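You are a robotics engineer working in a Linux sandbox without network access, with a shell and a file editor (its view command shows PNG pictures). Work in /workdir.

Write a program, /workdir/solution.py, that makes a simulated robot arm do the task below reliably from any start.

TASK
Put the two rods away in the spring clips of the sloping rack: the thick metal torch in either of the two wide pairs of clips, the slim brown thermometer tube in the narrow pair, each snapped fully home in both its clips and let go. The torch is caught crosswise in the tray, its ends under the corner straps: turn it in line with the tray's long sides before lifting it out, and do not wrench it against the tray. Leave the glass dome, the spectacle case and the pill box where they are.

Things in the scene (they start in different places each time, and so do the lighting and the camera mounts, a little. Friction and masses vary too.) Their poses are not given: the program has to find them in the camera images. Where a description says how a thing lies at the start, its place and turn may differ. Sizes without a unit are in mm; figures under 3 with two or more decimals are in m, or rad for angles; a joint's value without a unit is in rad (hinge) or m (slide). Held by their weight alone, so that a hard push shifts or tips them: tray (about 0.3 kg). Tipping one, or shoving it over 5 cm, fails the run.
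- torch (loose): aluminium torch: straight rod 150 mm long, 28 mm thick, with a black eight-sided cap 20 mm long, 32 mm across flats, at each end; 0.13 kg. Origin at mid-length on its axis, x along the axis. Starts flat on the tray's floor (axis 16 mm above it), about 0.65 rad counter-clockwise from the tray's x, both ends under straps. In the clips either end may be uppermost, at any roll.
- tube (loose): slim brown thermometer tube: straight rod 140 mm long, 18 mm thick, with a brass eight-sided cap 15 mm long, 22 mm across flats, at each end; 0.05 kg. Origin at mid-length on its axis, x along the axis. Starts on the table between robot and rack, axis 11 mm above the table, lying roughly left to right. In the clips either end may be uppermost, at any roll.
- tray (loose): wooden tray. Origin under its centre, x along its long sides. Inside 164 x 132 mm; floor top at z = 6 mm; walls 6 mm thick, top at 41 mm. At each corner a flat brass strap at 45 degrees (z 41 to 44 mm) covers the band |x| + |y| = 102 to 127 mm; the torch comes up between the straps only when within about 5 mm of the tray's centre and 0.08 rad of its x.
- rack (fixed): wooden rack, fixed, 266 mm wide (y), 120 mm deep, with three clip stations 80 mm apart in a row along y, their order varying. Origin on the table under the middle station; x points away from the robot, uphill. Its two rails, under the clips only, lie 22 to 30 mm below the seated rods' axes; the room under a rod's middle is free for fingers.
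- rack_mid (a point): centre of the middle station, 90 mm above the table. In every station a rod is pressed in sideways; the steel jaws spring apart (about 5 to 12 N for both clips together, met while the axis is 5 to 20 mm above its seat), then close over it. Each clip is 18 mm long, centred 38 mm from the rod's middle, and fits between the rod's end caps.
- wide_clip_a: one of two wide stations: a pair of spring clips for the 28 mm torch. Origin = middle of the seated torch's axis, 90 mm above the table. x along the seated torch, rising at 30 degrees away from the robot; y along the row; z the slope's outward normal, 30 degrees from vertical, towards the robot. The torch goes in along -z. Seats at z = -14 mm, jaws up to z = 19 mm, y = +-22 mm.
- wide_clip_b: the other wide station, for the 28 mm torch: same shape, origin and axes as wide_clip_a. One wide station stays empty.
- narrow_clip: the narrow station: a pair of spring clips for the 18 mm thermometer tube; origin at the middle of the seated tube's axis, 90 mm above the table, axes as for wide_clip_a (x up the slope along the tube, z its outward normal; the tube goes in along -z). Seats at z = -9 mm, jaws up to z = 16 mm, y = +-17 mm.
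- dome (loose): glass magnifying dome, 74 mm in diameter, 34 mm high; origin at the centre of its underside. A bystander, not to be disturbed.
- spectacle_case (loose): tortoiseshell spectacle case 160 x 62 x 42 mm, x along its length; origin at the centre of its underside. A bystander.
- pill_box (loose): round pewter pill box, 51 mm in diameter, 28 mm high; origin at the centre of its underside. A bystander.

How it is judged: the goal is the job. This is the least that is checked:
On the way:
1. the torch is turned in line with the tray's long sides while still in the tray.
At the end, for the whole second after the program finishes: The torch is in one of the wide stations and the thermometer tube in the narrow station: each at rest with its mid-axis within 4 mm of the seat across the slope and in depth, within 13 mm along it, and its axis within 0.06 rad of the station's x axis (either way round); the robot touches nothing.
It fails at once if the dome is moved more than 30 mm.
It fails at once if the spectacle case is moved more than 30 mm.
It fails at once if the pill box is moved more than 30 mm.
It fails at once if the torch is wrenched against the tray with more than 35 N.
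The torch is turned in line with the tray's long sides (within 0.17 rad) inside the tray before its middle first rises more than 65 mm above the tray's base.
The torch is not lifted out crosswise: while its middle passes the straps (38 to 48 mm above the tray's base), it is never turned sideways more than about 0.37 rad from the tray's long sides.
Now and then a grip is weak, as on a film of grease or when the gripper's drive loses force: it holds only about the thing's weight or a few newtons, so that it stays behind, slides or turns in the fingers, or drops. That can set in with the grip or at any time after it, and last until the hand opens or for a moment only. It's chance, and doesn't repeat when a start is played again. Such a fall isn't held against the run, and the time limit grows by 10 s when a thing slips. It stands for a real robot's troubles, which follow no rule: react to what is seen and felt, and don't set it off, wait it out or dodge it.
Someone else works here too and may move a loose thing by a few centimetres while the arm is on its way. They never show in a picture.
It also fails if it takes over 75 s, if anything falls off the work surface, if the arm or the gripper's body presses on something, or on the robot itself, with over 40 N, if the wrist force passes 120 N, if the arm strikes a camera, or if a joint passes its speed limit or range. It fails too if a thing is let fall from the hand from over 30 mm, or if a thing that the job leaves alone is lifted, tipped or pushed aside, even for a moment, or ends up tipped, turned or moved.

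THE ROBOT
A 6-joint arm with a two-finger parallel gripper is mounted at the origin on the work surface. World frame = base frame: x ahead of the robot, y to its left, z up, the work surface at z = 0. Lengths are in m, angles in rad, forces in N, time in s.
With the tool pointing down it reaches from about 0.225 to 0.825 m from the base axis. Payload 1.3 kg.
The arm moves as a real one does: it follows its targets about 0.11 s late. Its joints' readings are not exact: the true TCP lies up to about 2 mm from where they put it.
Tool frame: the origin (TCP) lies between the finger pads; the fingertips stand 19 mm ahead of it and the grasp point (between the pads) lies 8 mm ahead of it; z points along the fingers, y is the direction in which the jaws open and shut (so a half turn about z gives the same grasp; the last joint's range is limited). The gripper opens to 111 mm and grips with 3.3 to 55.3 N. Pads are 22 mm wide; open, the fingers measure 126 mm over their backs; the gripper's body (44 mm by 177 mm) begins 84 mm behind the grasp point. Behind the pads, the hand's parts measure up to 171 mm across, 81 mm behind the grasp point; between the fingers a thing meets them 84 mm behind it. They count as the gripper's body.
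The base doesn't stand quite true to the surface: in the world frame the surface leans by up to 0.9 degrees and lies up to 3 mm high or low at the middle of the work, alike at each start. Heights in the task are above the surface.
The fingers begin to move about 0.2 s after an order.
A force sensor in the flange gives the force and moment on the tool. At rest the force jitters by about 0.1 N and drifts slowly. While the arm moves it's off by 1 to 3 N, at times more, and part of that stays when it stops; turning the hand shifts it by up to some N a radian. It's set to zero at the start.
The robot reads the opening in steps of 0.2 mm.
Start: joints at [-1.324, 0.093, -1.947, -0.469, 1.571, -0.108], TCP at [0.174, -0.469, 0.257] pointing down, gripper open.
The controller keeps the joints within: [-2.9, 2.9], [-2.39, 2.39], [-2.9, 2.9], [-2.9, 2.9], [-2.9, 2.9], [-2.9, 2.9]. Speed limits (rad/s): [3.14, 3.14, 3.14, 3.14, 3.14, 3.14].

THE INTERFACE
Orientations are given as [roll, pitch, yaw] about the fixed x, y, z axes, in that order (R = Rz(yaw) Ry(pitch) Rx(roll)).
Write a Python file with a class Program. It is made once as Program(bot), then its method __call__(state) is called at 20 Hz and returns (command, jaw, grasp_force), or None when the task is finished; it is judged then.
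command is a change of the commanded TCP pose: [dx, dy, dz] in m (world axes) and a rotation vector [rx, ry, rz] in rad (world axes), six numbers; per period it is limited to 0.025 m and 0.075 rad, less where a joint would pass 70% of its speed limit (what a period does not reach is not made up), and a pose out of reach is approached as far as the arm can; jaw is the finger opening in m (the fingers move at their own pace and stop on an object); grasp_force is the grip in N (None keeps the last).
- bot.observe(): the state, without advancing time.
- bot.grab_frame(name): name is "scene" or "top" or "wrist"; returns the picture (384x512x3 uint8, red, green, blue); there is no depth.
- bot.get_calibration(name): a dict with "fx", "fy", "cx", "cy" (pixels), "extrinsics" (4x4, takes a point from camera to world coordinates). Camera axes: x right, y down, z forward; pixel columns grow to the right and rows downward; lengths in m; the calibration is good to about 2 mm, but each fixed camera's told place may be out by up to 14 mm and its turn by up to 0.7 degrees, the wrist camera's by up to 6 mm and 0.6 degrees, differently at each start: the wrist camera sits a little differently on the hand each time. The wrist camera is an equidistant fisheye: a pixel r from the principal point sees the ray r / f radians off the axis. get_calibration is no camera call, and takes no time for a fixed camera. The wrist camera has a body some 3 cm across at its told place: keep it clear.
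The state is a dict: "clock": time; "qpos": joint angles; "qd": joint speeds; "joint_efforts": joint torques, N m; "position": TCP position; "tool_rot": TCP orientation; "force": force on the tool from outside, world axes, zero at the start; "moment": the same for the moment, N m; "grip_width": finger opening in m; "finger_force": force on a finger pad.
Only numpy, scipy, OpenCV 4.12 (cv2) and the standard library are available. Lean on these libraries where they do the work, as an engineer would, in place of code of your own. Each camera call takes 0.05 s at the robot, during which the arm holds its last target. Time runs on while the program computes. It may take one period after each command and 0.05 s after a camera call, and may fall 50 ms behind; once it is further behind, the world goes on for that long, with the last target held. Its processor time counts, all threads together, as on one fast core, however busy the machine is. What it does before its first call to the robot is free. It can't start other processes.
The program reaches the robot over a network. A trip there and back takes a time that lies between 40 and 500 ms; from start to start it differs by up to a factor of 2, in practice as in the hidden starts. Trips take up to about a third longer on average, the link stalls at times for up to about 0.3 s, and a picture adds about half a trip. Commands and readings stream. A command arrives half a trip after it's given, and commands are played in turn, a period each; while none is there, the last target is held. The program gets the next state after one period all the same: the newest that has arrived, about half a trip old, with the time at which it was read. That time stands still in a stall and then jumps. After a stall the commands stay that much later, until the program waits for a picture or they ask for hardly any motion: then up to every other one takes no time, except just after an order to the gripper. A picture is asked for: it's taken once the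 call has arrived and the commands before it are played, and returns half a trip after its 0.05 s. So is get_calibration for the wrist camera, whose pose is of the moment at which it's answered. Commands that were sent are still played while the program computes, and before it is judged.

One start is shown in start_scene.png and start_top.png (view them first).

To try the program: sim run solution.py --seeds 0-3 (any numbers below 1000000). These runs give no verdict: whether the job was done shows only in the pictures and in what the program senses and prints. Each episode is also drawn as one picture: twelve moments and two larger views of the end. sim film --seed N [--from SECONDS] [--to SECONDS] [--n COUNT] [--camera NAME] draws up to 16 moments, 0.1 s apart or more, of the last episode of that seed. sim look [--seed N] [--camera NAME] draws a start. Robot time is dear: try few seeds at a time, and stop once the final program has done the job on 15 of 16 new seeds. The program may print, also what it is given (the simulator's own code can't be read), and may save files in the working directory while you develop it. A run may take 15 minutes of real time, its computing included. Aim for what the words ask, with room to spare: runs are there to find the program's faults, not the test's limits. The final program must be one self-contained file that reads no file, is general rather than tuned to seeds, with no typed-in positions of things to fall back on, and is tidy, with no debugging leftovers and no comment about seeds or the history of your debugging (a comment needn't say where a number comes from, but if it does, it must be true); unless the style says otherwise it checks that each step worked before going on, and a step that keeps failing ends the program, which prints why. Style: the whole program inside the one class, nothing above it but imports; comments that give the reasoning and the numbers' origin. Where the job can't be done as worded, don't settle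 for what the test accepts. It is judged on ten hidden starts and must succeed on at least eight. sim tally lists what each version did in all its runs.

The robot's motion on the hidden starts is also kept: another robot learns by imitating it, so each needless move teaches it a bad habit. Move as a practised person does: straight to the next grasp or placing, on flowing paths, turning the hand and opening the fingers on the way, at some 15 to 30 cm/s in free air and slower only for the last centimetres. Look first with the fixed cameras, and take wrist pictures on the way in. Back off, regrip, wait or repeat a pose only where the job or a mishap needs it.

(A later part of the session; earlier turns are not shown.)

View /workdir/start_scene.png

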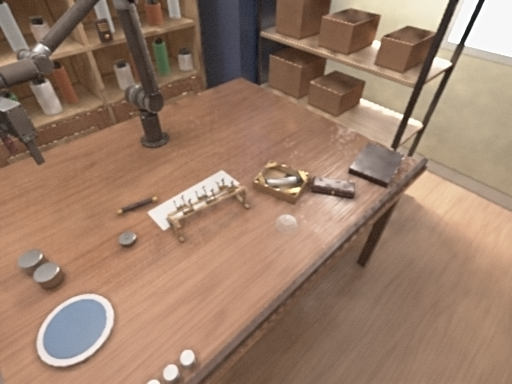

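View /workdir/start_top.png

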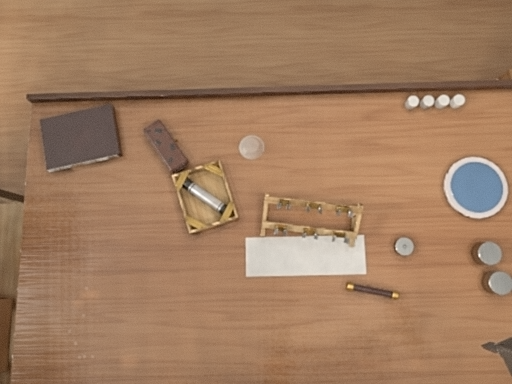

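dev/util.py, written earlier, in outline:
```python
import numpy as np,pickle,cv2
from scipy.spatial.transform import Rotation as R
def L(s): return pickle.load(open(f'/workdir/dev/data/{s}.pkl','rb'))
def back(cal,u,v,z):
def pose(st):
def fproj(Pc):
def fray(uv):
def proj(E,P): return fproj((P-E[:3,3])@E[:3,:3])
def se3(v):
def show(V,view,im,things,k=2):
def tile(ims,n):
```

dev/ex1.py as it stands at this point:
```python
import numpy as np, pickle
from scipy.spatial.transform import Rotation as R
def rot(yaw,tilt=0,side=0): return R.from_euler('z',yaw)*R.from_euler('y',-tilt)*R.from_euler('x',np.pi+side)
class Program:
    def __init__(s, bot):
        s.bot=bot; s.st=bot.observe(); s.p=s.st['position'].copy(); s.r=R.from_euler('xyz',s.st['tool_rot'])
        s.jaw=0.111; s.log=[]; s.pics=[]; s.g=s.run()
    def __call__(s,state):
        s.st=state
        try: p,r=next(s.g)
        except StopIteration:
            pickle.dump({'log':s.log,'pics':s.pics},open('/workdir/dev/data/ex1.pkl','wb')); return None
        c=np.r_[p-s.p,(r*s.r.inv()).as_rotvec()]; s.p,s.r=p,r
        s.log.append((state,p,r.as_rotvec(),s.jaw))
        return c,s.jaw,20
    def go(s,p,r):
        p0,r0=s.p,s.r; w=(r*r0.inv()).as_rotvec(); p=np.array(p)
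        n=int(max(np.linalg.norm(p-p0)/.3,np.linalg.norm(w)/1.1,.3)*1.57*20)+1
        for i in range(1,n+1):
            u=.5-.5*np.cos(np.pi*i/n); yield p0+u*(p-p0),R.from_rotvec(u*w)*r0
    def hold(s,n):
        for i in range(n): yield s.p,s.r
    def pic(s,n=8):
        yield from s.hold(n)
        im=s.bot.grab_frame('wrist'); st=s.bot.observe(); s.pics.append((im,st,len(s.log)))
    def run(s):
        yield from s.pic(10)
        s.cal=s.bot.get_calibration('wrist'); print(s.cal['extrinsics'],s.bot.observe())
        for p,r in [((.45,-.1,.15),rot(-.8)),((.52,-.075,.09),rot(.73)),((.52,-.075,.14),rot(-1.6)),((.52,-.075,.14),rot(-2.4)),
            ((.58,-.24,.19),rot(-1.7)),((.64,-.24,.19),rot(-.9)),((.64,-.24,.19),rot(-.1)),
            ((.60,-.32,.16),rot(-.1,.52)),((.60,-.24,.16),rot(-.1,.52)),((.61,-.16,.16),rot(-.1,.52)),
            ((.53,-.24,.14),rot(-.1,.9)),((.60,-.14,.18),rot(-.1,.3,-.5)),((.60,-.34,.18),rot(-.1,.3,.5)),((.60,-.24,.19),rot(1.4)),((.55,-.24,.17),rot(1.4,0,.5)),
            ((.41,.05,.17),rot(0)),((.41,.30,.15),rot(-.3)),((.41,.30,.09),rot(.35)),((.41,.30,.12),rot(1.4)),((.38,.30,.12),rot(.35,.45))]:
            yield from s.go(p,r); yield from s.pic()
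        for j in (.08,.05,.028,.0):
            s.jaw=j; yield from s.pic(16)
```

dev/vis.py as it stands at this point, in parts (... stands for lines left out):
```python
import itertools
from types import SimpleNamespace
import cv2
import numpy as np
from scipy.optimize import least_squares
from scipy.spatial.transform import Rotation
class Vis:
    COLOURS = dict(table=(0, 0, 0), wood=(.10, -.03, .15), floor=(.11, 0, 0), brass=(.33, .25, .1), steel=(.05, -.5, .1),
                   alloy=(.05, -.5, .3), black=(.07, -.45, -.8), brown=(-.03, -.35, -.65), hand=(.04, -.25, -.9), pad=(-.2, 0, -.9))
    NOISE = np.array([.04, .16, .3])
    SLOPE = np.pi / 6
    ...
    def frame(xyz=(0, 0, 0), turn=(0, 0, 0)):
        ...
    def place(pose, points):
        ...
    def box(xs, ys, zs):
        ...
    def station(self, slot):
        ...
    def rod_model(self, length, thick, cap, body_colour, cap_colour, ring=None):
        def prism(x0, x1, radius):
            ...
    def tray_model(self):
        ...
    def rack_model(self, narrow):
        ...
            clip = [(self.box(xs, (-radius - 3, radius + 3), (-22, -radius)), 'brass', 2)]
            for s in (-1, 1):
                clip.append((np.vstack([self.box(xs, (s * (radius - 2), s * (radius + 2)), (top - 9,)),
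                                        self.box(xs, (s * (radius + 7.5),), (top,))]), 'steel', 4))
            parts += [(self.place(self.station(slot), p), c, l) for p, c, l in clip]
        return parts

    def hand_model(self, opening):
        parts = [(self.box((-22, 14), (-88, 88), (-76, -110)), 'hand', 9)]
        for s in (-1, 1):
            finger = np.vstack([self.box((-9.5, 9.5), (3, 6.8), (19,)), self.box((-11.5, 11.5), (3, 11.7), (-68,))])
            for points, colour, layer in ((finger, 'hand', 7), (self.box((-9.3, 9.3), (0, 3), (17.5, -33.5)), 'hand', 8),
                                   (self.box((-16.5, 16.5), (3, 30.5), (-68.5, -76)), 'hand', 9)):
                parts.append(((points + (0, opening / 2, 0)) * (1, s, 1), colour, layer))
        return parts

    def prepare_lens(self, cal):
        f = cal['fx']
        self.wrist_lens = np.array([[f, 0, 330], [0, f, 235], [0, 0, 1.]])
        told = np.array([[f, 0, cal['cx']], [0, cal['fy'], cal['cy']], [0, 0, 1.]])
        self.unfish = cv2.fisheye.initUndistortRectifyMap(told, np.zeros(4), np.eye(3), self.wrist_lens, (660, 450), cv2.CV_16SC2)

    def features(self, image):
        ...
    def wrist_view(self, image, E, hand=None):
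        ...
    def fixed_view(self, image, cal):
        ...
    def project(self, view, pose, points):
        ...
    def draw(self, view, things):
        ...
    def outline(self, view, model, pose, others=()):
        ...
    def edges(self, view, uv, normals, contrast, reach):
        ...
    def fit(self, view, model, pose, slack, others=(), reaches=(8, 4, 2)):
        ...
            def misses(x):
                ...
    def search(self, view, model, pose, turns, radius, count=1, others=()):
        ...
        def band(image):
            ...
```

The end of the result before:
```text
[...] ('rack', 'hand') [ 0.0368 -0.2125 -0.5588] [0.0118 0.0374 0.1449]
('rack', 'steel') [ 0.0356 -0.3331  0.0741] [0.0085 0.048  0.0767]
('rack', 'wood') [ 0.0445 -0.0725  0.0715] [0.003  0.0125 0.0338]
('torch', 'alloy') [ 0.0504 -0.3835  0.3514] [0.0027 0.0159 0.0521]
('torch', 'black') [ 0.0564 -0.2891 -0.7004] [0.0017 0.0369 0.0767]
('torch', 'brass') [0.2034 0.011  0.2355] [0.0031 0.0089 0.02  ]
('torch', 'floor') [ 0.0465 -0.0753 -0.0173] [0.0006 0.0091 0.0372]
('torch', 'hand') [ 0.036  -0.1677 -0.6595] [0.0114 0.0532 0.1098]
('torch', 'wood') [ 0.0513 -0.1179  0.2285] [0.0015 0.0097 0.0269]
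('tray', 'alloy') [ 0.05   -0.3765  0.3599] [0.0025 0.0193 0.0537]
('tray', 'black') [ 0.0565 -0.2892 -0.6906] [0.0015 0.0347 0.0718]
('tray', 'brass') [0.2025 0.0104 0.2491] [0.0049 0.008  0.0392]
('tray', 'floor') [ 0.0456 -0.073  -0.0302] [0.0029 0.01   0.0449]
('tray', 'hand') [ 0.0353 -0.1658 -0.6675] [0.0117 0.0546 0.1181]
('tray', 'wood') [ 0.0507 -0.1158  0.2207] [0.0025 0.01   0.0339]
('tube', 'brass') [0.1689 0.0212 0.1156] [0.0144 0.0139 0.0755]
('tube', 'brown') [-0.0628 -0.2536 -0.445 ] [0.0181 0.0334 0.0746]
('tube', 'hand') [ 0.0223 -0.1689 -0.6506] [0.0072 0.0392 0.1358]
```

```bash
cd /workdir/dev; python3 - <<'E'
s=open('vis.py').read()
a=s.index("    COLOURS");b=s.index("    SLOPE")
s=s[:a]+"""    COLOURS = dict(table=(0, 0, 0), wood=(.05, -.08, .12), floor=(.05, -.07, 0), brass=(.18, .02, .1), steel=(.04, -.35, .07),
                   alloy=(.05, -.38, .3), black=(.055, -.3, -.7), brown=(-.06, -.25, -.45), hand=(0, 0, -.65))
    NOISE = np.array([.025, .12, .25])
"""+s[b:]
open('vis.py','w').write(s)
E
cat > t3.py <<'E'
from util import *; from vis import *; import time
V=Vis();V.prepare_lens(WC);he=L('he');X=he['X2'];X0=he['X0'];d=L('ex1')['pics'];F=V.frame
def hm(q,opening):
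    parts = [(V.box((-22, q[0]), (-88, 88), (q[1], -110)), 'hand', 9)]
    for s in (-1, 1):
        finger = np.vstack([V.box((-q[2], q[2]), (3, q[3]), (19,)), V.box((-q[4], q[4]), (3, q[5]), (-68,))])
        for points, layer in ((finger, 7), (V.box((-q[6], q[6]), (q[7], 3), (q[8], q[9])), 8),(V.box((-q[10], q[10]), (q[11], q[12]), (q[13], -76)), 9)):
            parts.append(((points + (0, opening / 2, 0)) * (1, s, 1), 'hand', layer))
    return parts
q0=np.array([14,-76,9.5,6.8,11.5,11.7,9.3,0,17.5,-33.5,16.5,3,30.5,-68.5]);q=q0.copy()
ims=[(d[i][0],d[i][1]['grip_width'],0) for i in (0,1,16,21,22,23,24)]+[(L(f's{s}')['wrist'][0],.1111,s) for s in range(1,12)]
Xs={s:X0 for s in range(12)};Xs[0]=X
def selffit(im,w,q):
    v=V.wrist_view(im,np.eye(4));v.screens=[]
    m=hm(q,w);Xi=np.linalg.inv(X0)
    m=[(V.place(Xi,p),c,l) for p,c,l in m]
    p,s=V.fit(v,m,np.eye(4),[.004]*3+[.007]*3,(),(24,12,6,3,2));return X0@np.linalg.inv(p),s
def sd(v,m,t):
    D=[]
    for p,_,_ in m:
        uv=V.project(v,np.eye(4),p);h=uv[cv2.convexHull(uv.astype(np.float32),returnPoints=False)[:,0]];e=np.roll(h,-1,0)-h;n=e[:,::-1]*(1,-1)/np.linalg.norm(e,axis=1)[:,None]
        D.append((t@n.T-(h*n).sum(1)).max(1))
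    return np.min(D,0)
for it in range(3):
    obs=[]
    for im,w,s in ims:
        if s and it==0: Xs[s],sc=selffit(im,w,q)
        v=V.wrist_view(im,Xs[s]);pts,n,c=V.outline(v,hm(q,w),np.eye(4));uv=V.project(v,np.eye(4),pts);o,st=V.edges(v,uv,n,c,4);obs.append((w,s,uv+o[:,None]*n,st))
    def f(x):
        return np.concatenate([sd(SimpleNamespace(lens=V.wrist_lens,inverse=np.linalg.inv(Xs[s]@se3(x[8+6*s:]*1e-3) if s else X)),hm(x,w),t)*st for w,s,t,st in obs]+[(x[:14]-q0)*.3])
    r=least_squares(f,np.r_[q,np.zeros(66)],loss='cauchy',f_scale=.5,max_nfev=12);q=r.x[:14]
    for s in range(1,12): Xs[s]=Xs[s]@se3(r.x[8+6*s:]*1e-3)
    print(q.round(1),np.median(np.abs(r.fun)))
A=[]
for im,w,s in ims:
    Y,sc=selffit(im,w,q);D=np.linalg.inv(X0)@Y;A.append(np.r_[D[:3,3]*1e3,R.from_matrix(D[:3,:3]).as_rotvec(degrees=True)]);print(s,A[-1].round(2),np.linalg.norm(A[-1][:3]).round(1),np.linalg.norm(A[-1][3:]).round(2),round(sc,2))
print(np.mean(A[6:],0)); print(np.linalg.inv(X0)@X)
o=[]
for im,w,s in [ims[i] for i in (0,4,8,9)]:
    v=V.wrist_view(im,Xs[s]);o.append(show(V,v,im,[(hm(q,w),np.eye(4))],3)[750:1300])
cv2.imwrite('m.png',tile(o,1))
E
python3 t3.py
```

View /workdir/dev/m.png

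```bash
cd /workdir; python3 - <<'E'
s=open('dev/ex1.py').read()
s=s.replace("s.p=s.st['position'].copy(); s.r=R.from_euler('xyz',s.st['tool_rot'])","s.p=np.array([.174,-.469,.257]); s.r=rot(-1.216)").replace('ex1.pkl','ex2.pkl')
s=s[:s.index("    def run(s):")]+'''    def run(s):
        s.jaw=.02
        for x,y in ((.33,-.28),(.6,-.02),(.32,0),(.38,.15),(.5,.45)):
            yield from s.go((x,y,.08),rot(0)); yield from s.go((x,y,.031),rot(0)); yield from s.hold(6)
            f0=s.st['force'][2]; print('err',(s.st['position']-s.p)*1e3,s.st['tool_rot'])
            while s.st['force'][2]-f0<10 and s.p[2]>.005: yield s.p-(0,0,.0004),s.r
            yield from s.hold(8)
            print(x,y,s.p[2],s.st['position'],s.st['force'][2]-f0)
            yield from s.go((x,y,.08),rot(0))
'''
open('dev/ex2.py','w').write(s)
E
sim run dev/ex2.py --seeds 0
```

```text
[ 14.9 -76.7  10.2   7.2  10.3  11.9   9.6  -0.1  15.7 -34.1  17.    4.8  30.7 -68.2] 0.23175366203128078
[ 15.5 -77.4  10.3   7.2  10.3  11.7   9.4  -0.1  15.7 -34.2  16.6   5.8  31.  -67.7] 0.20406251862712566
[ 15.6 -77.5  10.4   7.2  10.3  11.7   9.6  -0.   16.2 -33.8  16.9   5.7  30.7 -68. ] 0.2017961598818254
0 [-3.53 -3.22  0.1   0.13  0.11  0.23] 4.8 0.28 0.83
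0 [-3.52 -3.19  0.03  0.17  0.12  0.23] 4.7 0.3 0.86
0 [-3.62 -3.24 -0.11  0.17  0.14  0.23] 4.9 0.32 0.87
0 [-0.4  -1.47  3.48  0.2   0.08  0.29] 3.8 0.36 0.62
0 [-3.59 -3.08  0.02  0.21  0.16  0.32] 4.7 0.41 0.8
0 [-3.5  -3.08  0.18  0.17  0.15  0.32] 4.7 0.39 0.78
0 [-1.28 -0.98  4.45  0.22  0.07  0.27] 4.7 0.35 0.64
1 [ 2.67 -1.86 -0.73  0.26 -0.    0.13] 3.3 0.29 0.83
2 [-1.73 -3.77 -2.77  0.12 -0.28 -0.33] 5.0 0.45 0.85
3 [-1.45  0.37  1.4   0.26 -0.03  0.11] 2.0 0.28 0.86
4 [-1.21  3.67 -5.89  0.37 -0.11  0.19] 7.0 0.43 0.78
5 [-2.28  4.25  3.1   0.22 -0.31 -0.36] 5.7 0.52 0.62
6 [-2.92 -0.72  3.12  0.27 -0.08  0.16] 4.3 0.33 0.83
7 [ 0.56  0.5   0.14  0.32 -0.14  0.17] 0.8 0.39 0.82
8 [ 1.22 -1.2  -0.18  0.22 -0.31 -0.38] 1.7 0.54 0.85
9 [-3.27 -0.62  0.91 -0.05 -0.23 -0.04] 3.4 0.24 0.84
10 [ 2.33 -2.02 -4.82  0.2   0.06  0.17] 5.7 0.27 0.82
11 [-2.48 -3.42 -3.89  0.18 -0.35 -0.27] 5.7 0.48 0.82
[-0.82   -0.4826 -0.4302  0.2165 -0.1435 -0.015 ]
[[ 1.     -0.0006  0.0081 -0.0047]
 [ 0.0006  1.     -0.0047 -0.0028]
 [-0.0081  0.0047  1.      0.0005]
 [ 0.      0.      0.      1.    ]]
```

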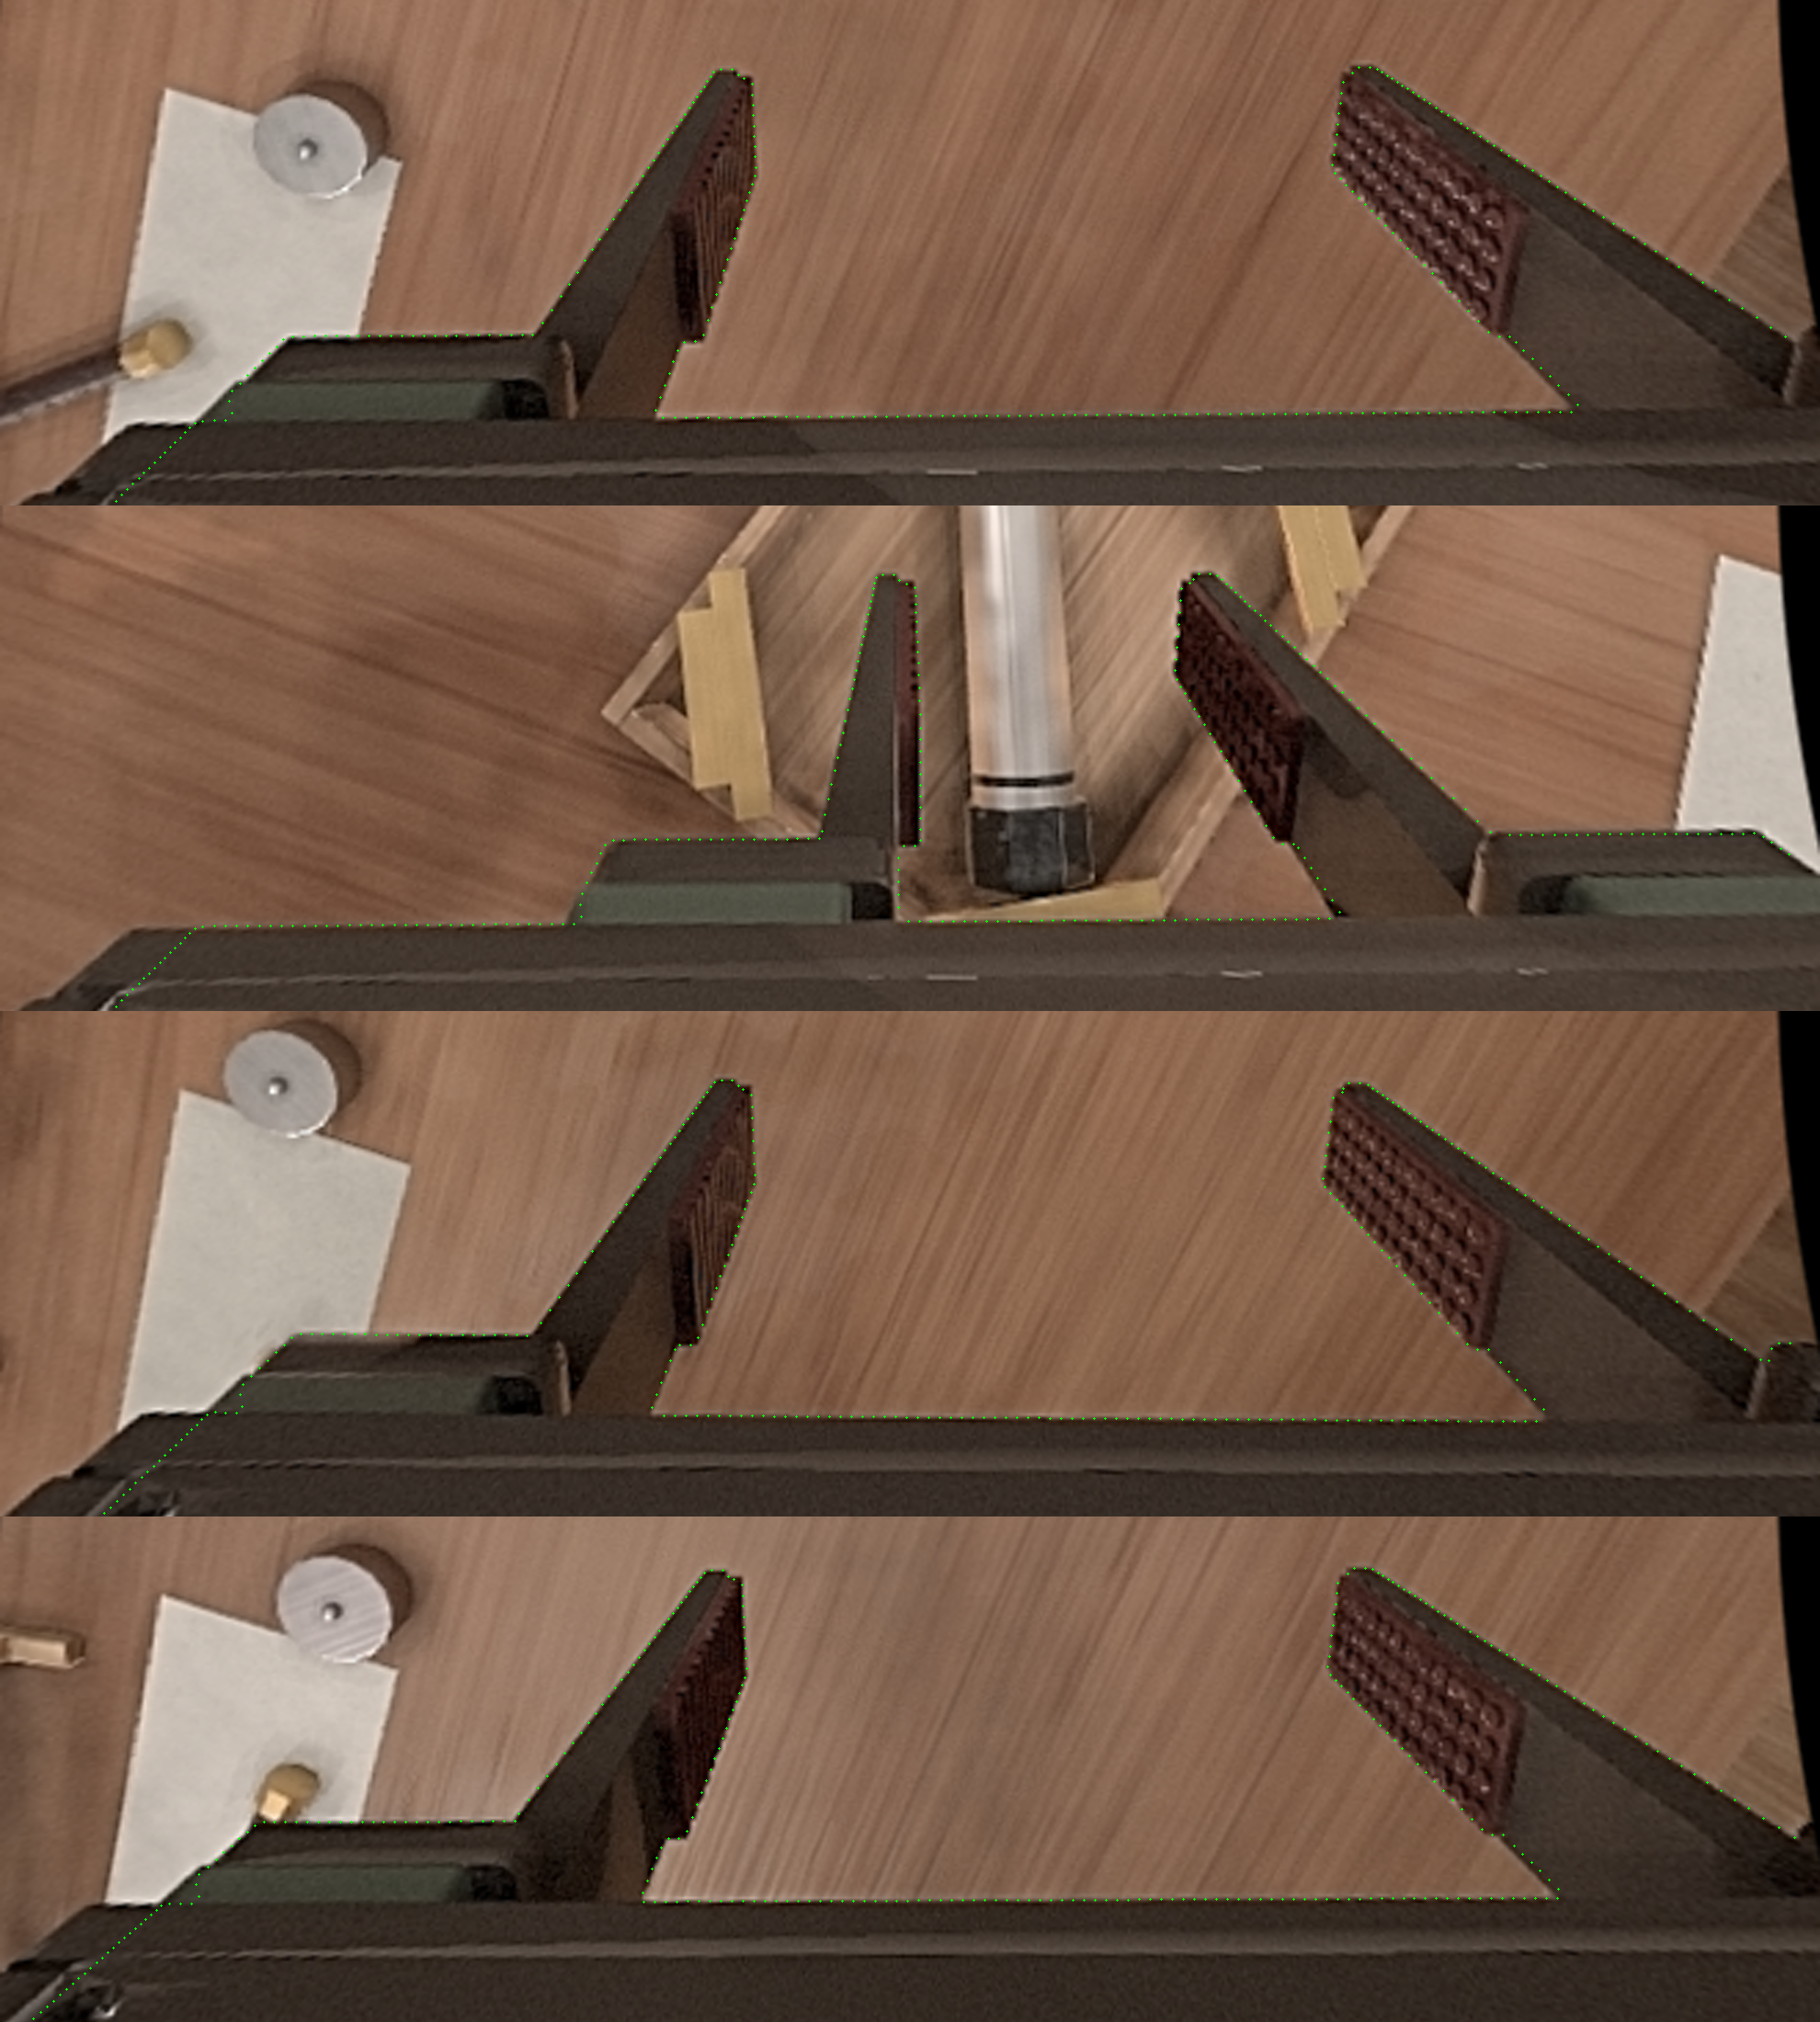

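```text
seed 0: ran (26.06 s)
  peaks (forces smoothed over 0.04 s; joint_speed as a share of its limit): {'wrist_N': 24.72, 'joint_speed': 0.42}
  printed:
    err [ 0.08720179 -0.09129738  0.94760293] [ 3.14116732e+00 -7.15239778e-04  2.59913204e-04]
    0.33 -0.28 0.013399999999999964 [ 0.32986173 -0.27990032  0.01647412] 19.908417915461307
    err [1.16927247 0.61270019 1.66211359] [-3.14155098e+00 -2.62499569e-03  8.66909232e-04]
    0.6 -0.02 0.017399999999999964 [ 0.59998838 -0.02000762  0.02159836] 17.262233488756213
    err [ 1.57036276 -0.12629616  2.7046329 ] [ 3.14044475e+00 -6.95018299e-03 -8.17205695e-04]
    0.32 0 0.016599999999999962 [ 3.19899052e-01 -2.55240589e-05  1.95504211e-02] 21.627000475187977
    err [1.42450227 0.2223931  1.27374026] [-3.13978286e+00 -1.63656695e-03 -1.93101362e-04]
    0.38 0.15 0.018599999999999967 [0.37972514 0.15023306 0.02174869] 22.094850502248118
    err [-0.32502613  1.69448512  1.48256225] [-3.14005867e+00 -1.54213304e-03  8.79806374e-04]
    0.5 0.45 0.021799999999999976 [0.50026787 0.45041775 0.02664406] 15.082455783889493
seed 0 drawn, picture: /workdir/pics/film_14_0.png
1 run
```

```bash
cd /workdir/dev; python3 - <<'E'
from util import *
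P=np.array([[.33,-.28,16.47],[.6,-.02,21.6],[.32,0,19.55],[.38,.15,21.75],[.5,.45,26.64]]);A=np.c_[np.ones(5),P[:,:2]];c=np.linalg.lstsq(A,P[:,2]-19)[0];print(c,A@c-P[:,2]+19)
lg=L('ex2')['log']
for st,p,r,j in lg[110:215]: print(round(st['clock'],3),(p*1e3).round(1),((st['position']-p)*1e3).round(1),st['force'].round(1))
E
python3 - <<'E'
s=open('/workdir/dev/vis.py').read()
a=s.index("    def hand_model");b=s.index("    def prepare_lens")
s=s[:a]+'''    def hand_model(self, opening):
        parts = [(self.box((-22, 15.6), (-96, 96), (-77.5, -110)), 'hand', 9)]
        finger = [np.vstack([self.box((-10.3, 10.3), (3, 7.2), (19,)), self.box((-10.3, 10.3), (3, 11.7), (-68,))]),
                  self.box((-9.6, 9.6), (0, 3), (16.2, -33.8)), self.box((-16.9, 16.9), (5.7, 30.7), (-68, -76))]
        return parts + [((points + (0, opening / 2, 0)) * (1, s, 1), 'hand', 9) for s in (-1, 1) for points in finger]

'''+s[b:]
open('/workdir/dev/vis.py','w').write(s)
E
cat > t4.py <<'E'
from util import *; from vis import *; import time
cv2.setNumThreads(1)
V=Vis();V.prepare_lens(WC);F=V.frame
tube=V.rod_model(140,18,15,'brown','brass');torch=V.rod_model(150,28,20,'alloy','black',(48,51));tray=V.tray_model();racks={n:V.rack_model(n) for n in (-1,0,1)}
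sl=[.02,.02,1e-4,1e-4,1e-4,.2];o=[]
def find(v,m,z,turns,oth=()):
    c=V.search(v,m,F((.5,0,z)),turns,.5,3);r=[V.fit(v,m,p,sl,oth,(4,2,2))+(s,) for s,p in c];r.sort(key=lambda a:-a[1]);return r
for s in range(12):
    im,cal=L(f's{s}')['top'];t=time.process_time();v=V.fixed_view(im,cal)
    a=find(v,racks[0],0,np.arange(-.5,.51,.1));b=find(v,tray,.004,np.arange(-1.5,1.6,.15))
    n=[V.fit(v,racks[k],a[0][0],sl,(),(2,2))[1] for k in (-1,0,1)]
    c=find(v,tube,.012,np.arange(0,3.1,.15),[(racks[0],a[0][0])])
    q=V.fit(v,torch,b[0][0]@F((0,0,.022),(0,0,.65)),sl,[(tray,b[0][0])],(4,2,2))
    print(s,round(time.process_time()-t,2),np.round(n,3),*[(pr(x[0][0])[[0,1,5]],round(x[0][1],2),round(float(x[0][2]),2)) for x in (a,b,c)],pr(np.linalg.inv(b[0][0])@q[0])[[0,1,5]],round(q[1],2))
    o.append(show(V,v,im,[(racks[int(np.argmax(n))-1],a[0][0]),(tray,b[0][0]),(tube,c[0][0]),(torch,q[0])])[260:640,220:840])
cv2.imwrite('m.png',tile(o,3))
E
python3 t4.py
```

View /workdir/dev/m.png

```text
[-2.0009  8.171  12.0342] [-0.1441  0.061   0.0638  0.1592 -0.14  ]
5.45 [ 330.  -280.    73.6] [ -3.5   2.9 -50.8] [-7.1 -3.9 -0.9]
5.492 [ 330.  -280.    78.4] [ -3.4   3.2 -48.5] [-7.5 -3.7  0.5]
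5.55 [ 330. -280.   80.] [ -3.6   4.  -39.8] [-7.5 -2.4  0.5]
5.6 [ 330.4 -279.6   80. ] [ -3.8   3.3 -29.9] [-7.6 -2.9  0.4]
5.65 [ 331.7 -278.4   80. ] [ -4.8   1.5 -20.8] [-8.  -3.4  0.9]
5.7 [ 333.7 -276.4   80. ] [ -6.4  -0.5 -13.4] [-7.2 -3.3  0.7]
5.75 [ 336.6 -273.6   80. ] [-9.3 -3.5 -8.5] [-7.2 -3.5  0.9]
5.8 [ 340.3 -270.1   80. ] [-13.   -6.9  -6.1] [-7.2 -2.9  0.1]
5.85 [ 344.7 -265.8   80. ] [-17.5 -11.3  -5. ] [-7.5 -3.2 -0.4]
5.9 [ 349.9 -260.8   80. ] [-22.1 -16.4  -4.1] [-7.6 -3.9  0.1]
5.95 [ 355.8 -255.2   80. ] [-26.8 -21.8  -3.2] [-7.2 -3.7 -0. ]
6.0 [ 362.3 -248.9   80. ] [-30.4 -26.4  -2.5] [-6.9 -2.8  0.3]
6.05 [ 369.5 -241.9   80. ] [-34.6 -31.5  -1.8] [-8.4 -4.2  0. ]
6.1 [ 377.3 -234.4   80. ] [-36.5 -33.9  -1.1] [-7.3 -2.8  0.3]
6.15 [ 385.6 -226.4   80. ] [-38.1 -35.7  -0.4] [-7.7 -3.1  0.4]
6.2 [ 394.5 -217.9   80. ] [-40.2 -38.    0.5] [-7.6 -3.5  0.1]
6.25 [ 403.7 -209.    80. ] [-42.8 -41.    1.6] [-8.4 -3.7 -0. ]
6.3 [ 413.3 -199.7   80. ] [-45.5 -44.3   2.8] [-8.7 -4.3  0.3]
6.35 [ 423.3 -190.2   80. ] [-48.1 -47.4   3.4] [-8.3 -4.1  0.6]
6.4 [ 433.5 -180.3   80. ] [-49.9 -49.2   3.5] [-8.  -3.4 -0.8]
6.45 [ 443.9 -170.3   80. ] [-51.6 -51.1   3.7] [-7.9 -3.1 -0.4]
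6.5 [ 454.4 -160.2   80. ] [-52.9 -52.5   3.8] [-8.9 -3.8 -0.6]
6.542 [ 465. -150.   80.] [-55.5 -55.1   3.8] [-8.5 -4.3 -0.1]
6.6 [ 475.6 -139.8   80. ] [-54.5 -54.2   3.8] [-8.1 -4.1 -0.4]
6.642 [ 486.1 -129.7   80. ] [-56.5 -56.3   3.9] [-7.2 -3.8  0. ]
6.7 [ 496.5 -119.7   80. ] [-54.8 -54.7   3.9] [-6.  -3.6  0.6]
6.75 [ 506.7 -109.8   80. ] [-54.4 -54.3   3.9] [-7.5 -3.8  0.1]
6.792 [ 516.7 -100.3   80. ] [-55.4 -55.2   3.9] [-7.7 -3.9 -0.5]
6.85 [526.3 -91.   80. ] [-52.4 -52.    3.9] [-6.4 -3.6  0.9]
6.9 [535.5 -82.1  80. ] [-50.9 -50.1   3.9] [-8.1 -3.6  1.6]
6.942 [544.4 -73.6  80. ] [-50.8 -49.4   3.9] [-7.5 -3.2  0.4]
7.0 [552.7 -65.6  80. ] [-47.  -44.8   4. ] [-7.5 -3.3  0.2]
7.05 [560.5 -58.1  80. ] [-44.6 -41.4   4. ] [-7.4 -4.1  0.6]
7.092 [567.7 -51.1  80. ] [-43.6 -39.2   4. ] [-8.  -2.9  0.5]
7.15 [574.2 -44.8  80. ] [-39.4 -34.1   4. ] [-7.  -2.3  1. ]
7.2 [580.1 -39.2  80. ] [-36.7 -32.1   3.9] [-7.8 -3.4 -0. ]
7.25 [585.3 -34.2  80. ] [-33.6 -29.    4. ] [-7.8 -3.2 -1. ]
7.3 [589.7 -29.9  80. ] [-30.2 -24.9   4. ] [-7.3 -2.9 -0.5]
7.35 [593.4 -26.4  80. ] [-26.8 -21.6   4. ] [-6.6 -3.   0.6]
7.4 [596.3 -23.6  80. ] [-23.1 -18.1   4. ] [-7.5 -3.   0.7]
7.45 [598.3 -21.6  80. ] [-19.3 -14.1   4. ] [-7.5 -2.4 -0.2]
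7.5 [599.6 -20.4  80. ] [-15.4 -10.2   4. ] [-7.4 -2.9  0.2]
7.55 [600. -20.  80.] [-11.3  -6.3   3.9] [-6.9 -2.7 -0.1]
7.6 [600.  -20.   78.8] [-7.6 -3.1  4.7] [-7.1 -2.9 -0.4]
7.642 [600.  -20.   75.3] [-5.2 -1.3  7.7] [-7.3 -3.2 -0.3]
7.7 [600.  -20.   69.9] [-2.7  0.5 12.5] [-7.3 -2.9 -0.4]
7.75 [600.  -20.   63.1] [-1.4  1.3 18.9] [-7.6 -2.9 -0.2]
7.8 [600.  -20.   55.5] [-0.6  1.3 25.8] [-7.1 -2.7  0.3]
7.85 [600.  -20.   47.9] [-0.5  1.  31.5] [-7.1 -3.3  0.8]
7.9 [600.  -20.   41.1] [-0.1  0.9 34.7] [-7.6 -2.6  0.6]
7.95 [600.  -20.   35.7] [ 1.3  0.8 35.9] [-7.9 -2.9  0.7]
8.0 [600.  -20.   32.2] [ 2.9  0.4 34.1] [-7.6 -3.4  0.8]
8.05 [600. -20.  31.] [ 3.3  0.3 28.3] [-7.3 -2.8 -0.2]
8.092 [600. -20.  31.] [ 2.9  0.5 21.8] [-7.5 -2.7  0.3]
8.15 [600. -20.  31.] [ 2.4  0.5 13.5] [-8.1 -3.7 -0.5]
8.192 [600. -20.  31.] [2.2 0.4 8.8] [-7.4 -2.9 -0.1]
8.25 [600. -20.  31.] [1.5 0.7 4. ] [-7.4 -3.7 -0.4]
8.3 [600. -20.  31.] [1.1 0.6 2.1] [-7.3 -3.3 -0.4]
8.35 [600. -20.  31.] [1.1 0.5 1.7] [-7.7 -3.7  0.5]
8.4 [600.  -20.   30.6] [1.2 0.6 2.1] [-7.5 -3.4  0.4]
8.45 [600.  -20.   30.2] [1.  0.6 2.3] [-7.6 -3.2  0.5]
8.5 [600.  -20.   29.8] [0.7 0.6 2.5] [-7.2 -3.2  0.1]
8.55 [600.  -20.   29.4] [0.5 0.7 2.8] [-7.4 -3.2  0. ]
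8.592 [600. -20.  29.] [0.4 0.7 3.1] [-7.3 -3.1  0. ]
8.65 [600.  -20.   28.6] [0.4 0.6 3.3] [-7.2 -3.7  0.1]
8.7 [600.  -20.   28.2] [0.1 0.6 3. ] [-7.4 -3.4  0.2]
8.75 [600.  -20.   27.8] [-0.1  0.7  2.7] [-7.2 -3.1 -0.1]
8.8 [600.  -20.   27.4] [-0.1  0.6  2.7] [-7.1 -3.3  0. ]
8.85 [600. -20.  27.] [-0.1  0.7  2.7] [-7.4 -3.1 -0.1]
8.892 [600.  -20.   26.6] [-0.2  0.7  2.7] [-7.5 -3.2  0.1]
8.95 [600.  -20.   26.2] [-0.2  0.6  2.6] [-7.8 -3.4  0.1]
9.0 [600.  -20.   25.8] [-0.2  0.7  2.5] [-7.5 -3.5  0.3]
9.05 [600.  -20.   25.4] [-0.2  0.7  2.5] [-7.7 -3.6  0. ]
9.1 [600. -20.  25.] [-0.3  0.6  2.5] [-7.7 -3.3  0. ]
9.15 [600.  -20.   24.6] [-0.3  0.7  2.5] [-7.4 -3.4  0.1]
9.2 [600.  -20.   24.2] [-0.3  0.7  2.5] [-7.4 -3.5  0.1]
9.25 [600.  -20.   23.8] [-0.3  0.7  2.5] [-7.5 -3.3  0.3]
9.3 [600.  -20.   23.4] [-0.3  0.7  2.5] [-7.4 -3.4  0.2]
9.342 [600. -20.  23.] [-0.3  0.7  2.6] [-7.2 -3.1  0.2]
9.4 [600.  -20.   22.6] [-0.3  0.6  2.5] [-7.4 -3.3  0.2]
9.45 [600.  -20.   22.2] [-0.3  0.6  2.5] [-7.4 -3.2  0.1]
9.5 [600.  -20.   21.8] [-0.3  0.7  2.5] [-7.5 -3.3 -0.1]
9.55 [600.  -20.   21.4] [-0.3  0.6  2.5] [-7.3 -3.3 -0. ]
9.6 [600. -20.  21.] [-0.3  0.5  2.5] [-7.2 -3.5  0.4]
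9.65 [600.  -20.   20.6] [-0.3  0.3  2.5] [-7.3 -3.8  0.2]
9.7 [600.  -20.   20.2] [-0.3  0.1  2.5] [-7.4 -3.6  0.1]
9.75 [600.  -20.   19.8] [-0.3  0.1  2.5] [-7.5 -3.7  0.1]
9.8 [600.  -20.   19.4] [-0.3  0.   2.5] [-7.4 -3.3  0.1]
9.85 [600. -20.  19.] [-0.1 -0.   2.9] [-7.6 -3.4  0.9]
9.9 [600.  -20.   18.6] [-0.1 -0.   3.2] [-9.9 -3.2  3.4]
9.95 [600.  -20.   18.2] [-0.  -0.   3.6] [-12.2  -3.3   7.2]
10.0 [600.  -20.   17.8] [-0.  -0.   3.9] [-13.4  -3.4   8.2]
10.05 [600.  -20.   17.4] [-0.  -0.   4.3] [-14.8  -3.3  10.1]
10.1 [600.  -20.   17.4] [-0.  -0.   4.3] [-16.   -3.3  12. ]
10.15 [600.  -20.   17.4] [-0.  -0.   4.2] [-17.2  -3.1  13.6]
10.2 [600.  -20.   17.4] [-0.  -0.   4.3] [-18.5  -3.2  15.3]
10.25 [600.  -20.   17.4] [ 0.  -0.   4.2] [-19.9  -3.1  17.1]
10.292 [600.  -20.   17.4] [ 0.  -0.   4.2] [-20.1  -3.3  17.5]
10.35 [600.  -20.   17.4] [-0.  -0.   4.2] [-20.2  -3.2  17.5]
10.4 [600.  -20.   17.4] [-0.  -0.   4.2] [-20.3  -3.   17.5]
10.45 [600.  -20.   17.4] [ 0.  -0.   4.2] [-20.2  -3.   17.4]
10.5 [600.  -20.   18.9] [-0.  -0.   2.7] [-20.2  -3.   17.6]
10.55 [600.  -20.   23.4] [-0.  -0.  -1.8] [-20.1  -3.   17.5]
10.592 [600.  -20.   30.3] [-0.  -0.  -8.7] [-20.   -3.   17.6]
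10.642 [600. -20.  39.] [  0.   -0.  -17.4] [-20.3  -3.2  17.4]
0 1.1 [0.487 0.444 0.449] (array([ 634.705, -241.323,   -0.135]), 0.45, 0.42) (array([411.717, 308.839,  -0.298]), 0.49, 0.62) (array([521.677, -71.373,   0.749]), 0.72, 0.7) [-1.509 -6.71   0.663] 0.68
1 1.05 [0.548 0.51  0.513] (array([660.672, -19.664,  -0.019]), 0.51, 0.57) (array([535.629, 194.962,   0.237]), 0.56, 0.53) (array([ 502.605, -210.489,    1.205]), 0.72, 0.43) [3.273 0.183 0.668] 0.41
2 1.16 [0.406 0.408 0.424] (array([ 620.054, -192.918,    0.047]), 0.41, 0.42) (array([370.761, 269.862,  -0.243]), 0.54, 0.37) (array([433.721, -55.497,   1.414]), 0.6, 0.45) [2.469 3.956 0.629] 0.63
3 1.12 [0.459 0.439 0.41 ] (array([547.518, -84.002,   0.19 ]), 0.43, 0.61) (array([548.223, 178.024,  -0.011]), 0.53, 0.52) (array([ 424.052, -125.909,    1.382]), 0.69, 0.53) [-2.093 -1.132  0.713] 0.57
4 1.15 [0.505 0.521 0.543] (array([ 612.171, -138.651,   -0.031]), 0.52, 0.48) (array([464.357, 119.202,   0.279]), 0.48, 0.63) (array([502.548, -70.661,   1.339]), 0.7, 0.38) [ 2.433 -2.338  0.62 ] 0.64
5 1.13 [0.517 0.49  0.485] (array([684.515, -51.564,   0.122]), 0.48, 0.49) (array([503.563, 186.693,  -0.136]), 0.55, 0.56) (array([ 526.86 , -101.495,    1.465]), 0.72, 0.64) [-4.69   2.735  0.612] 0.42
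6 1.06 [0.29  0.282 0.284] (array([487.768, -48.895,   0.155]), 0.26, 0.28) (array([429.03 , 285.827,  -0.086]), 0.51, 0.62) (array([ 372.891, -243.826,    1.753]), 0.64, 0.31) [-4.742 -3.014  0.666] 0.62
7 1.18 [0.496 0.505 0.541] (array([ 516.944, -163.331,    0.021]), 0.5, 0.57) (array([400.306, 269.528,  -0.211]), 0.5, 0.61) (array([ 435.196, -150.946,    1.211]), 0.7, 0.39) [-9.689 -5.269  0.722] 0.7
8 1.1 [0.457 0.468 0.498] (array([ 636.356, -115.018,   -0.046]), 0.46, 0.45) (array([428.347, 250.472,   0.12 ]), 0.47, 0.59) (array([ 459.111, -192.187,    1.294]), 0.75, 0.47) [-3.233 -3.627  0.691] 0.69
9 1.08 [0.404 0.382 0.379] (array([686.77 , -60.361,   0.112]), 0.39, 0.33) (array([543.601, 162.643,   0.158]), 0.52, 0.58) (array([448.394, -57.038,   1.409]), 0.67, 0.45) [-2.188  4.374  0.636] 0.48
10 1.14 [0.537 0.53  0.555] (array([ 654.721, -118.971,    0.163]), 0.53, 0.54) (array([533.933, 183.55 ,  -0.298]), 0.47, 0.45) (array([507.606, -19.522,   1.628]), 0.6, 0.5) [-4.145 -4.385  0.737] 0.79
11 1.1 [0.378 0.403 0.361] (array([538.536, -93.079,   0.099]), 0.4, 0.28) (array([365.32 , 349.663,  -0.268]), 0.58, 0.42) (array([ 488.963, -161.575,    1.072]), 0.67, 0.46) [0.071 5.118 0.63 ] 0.6
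```

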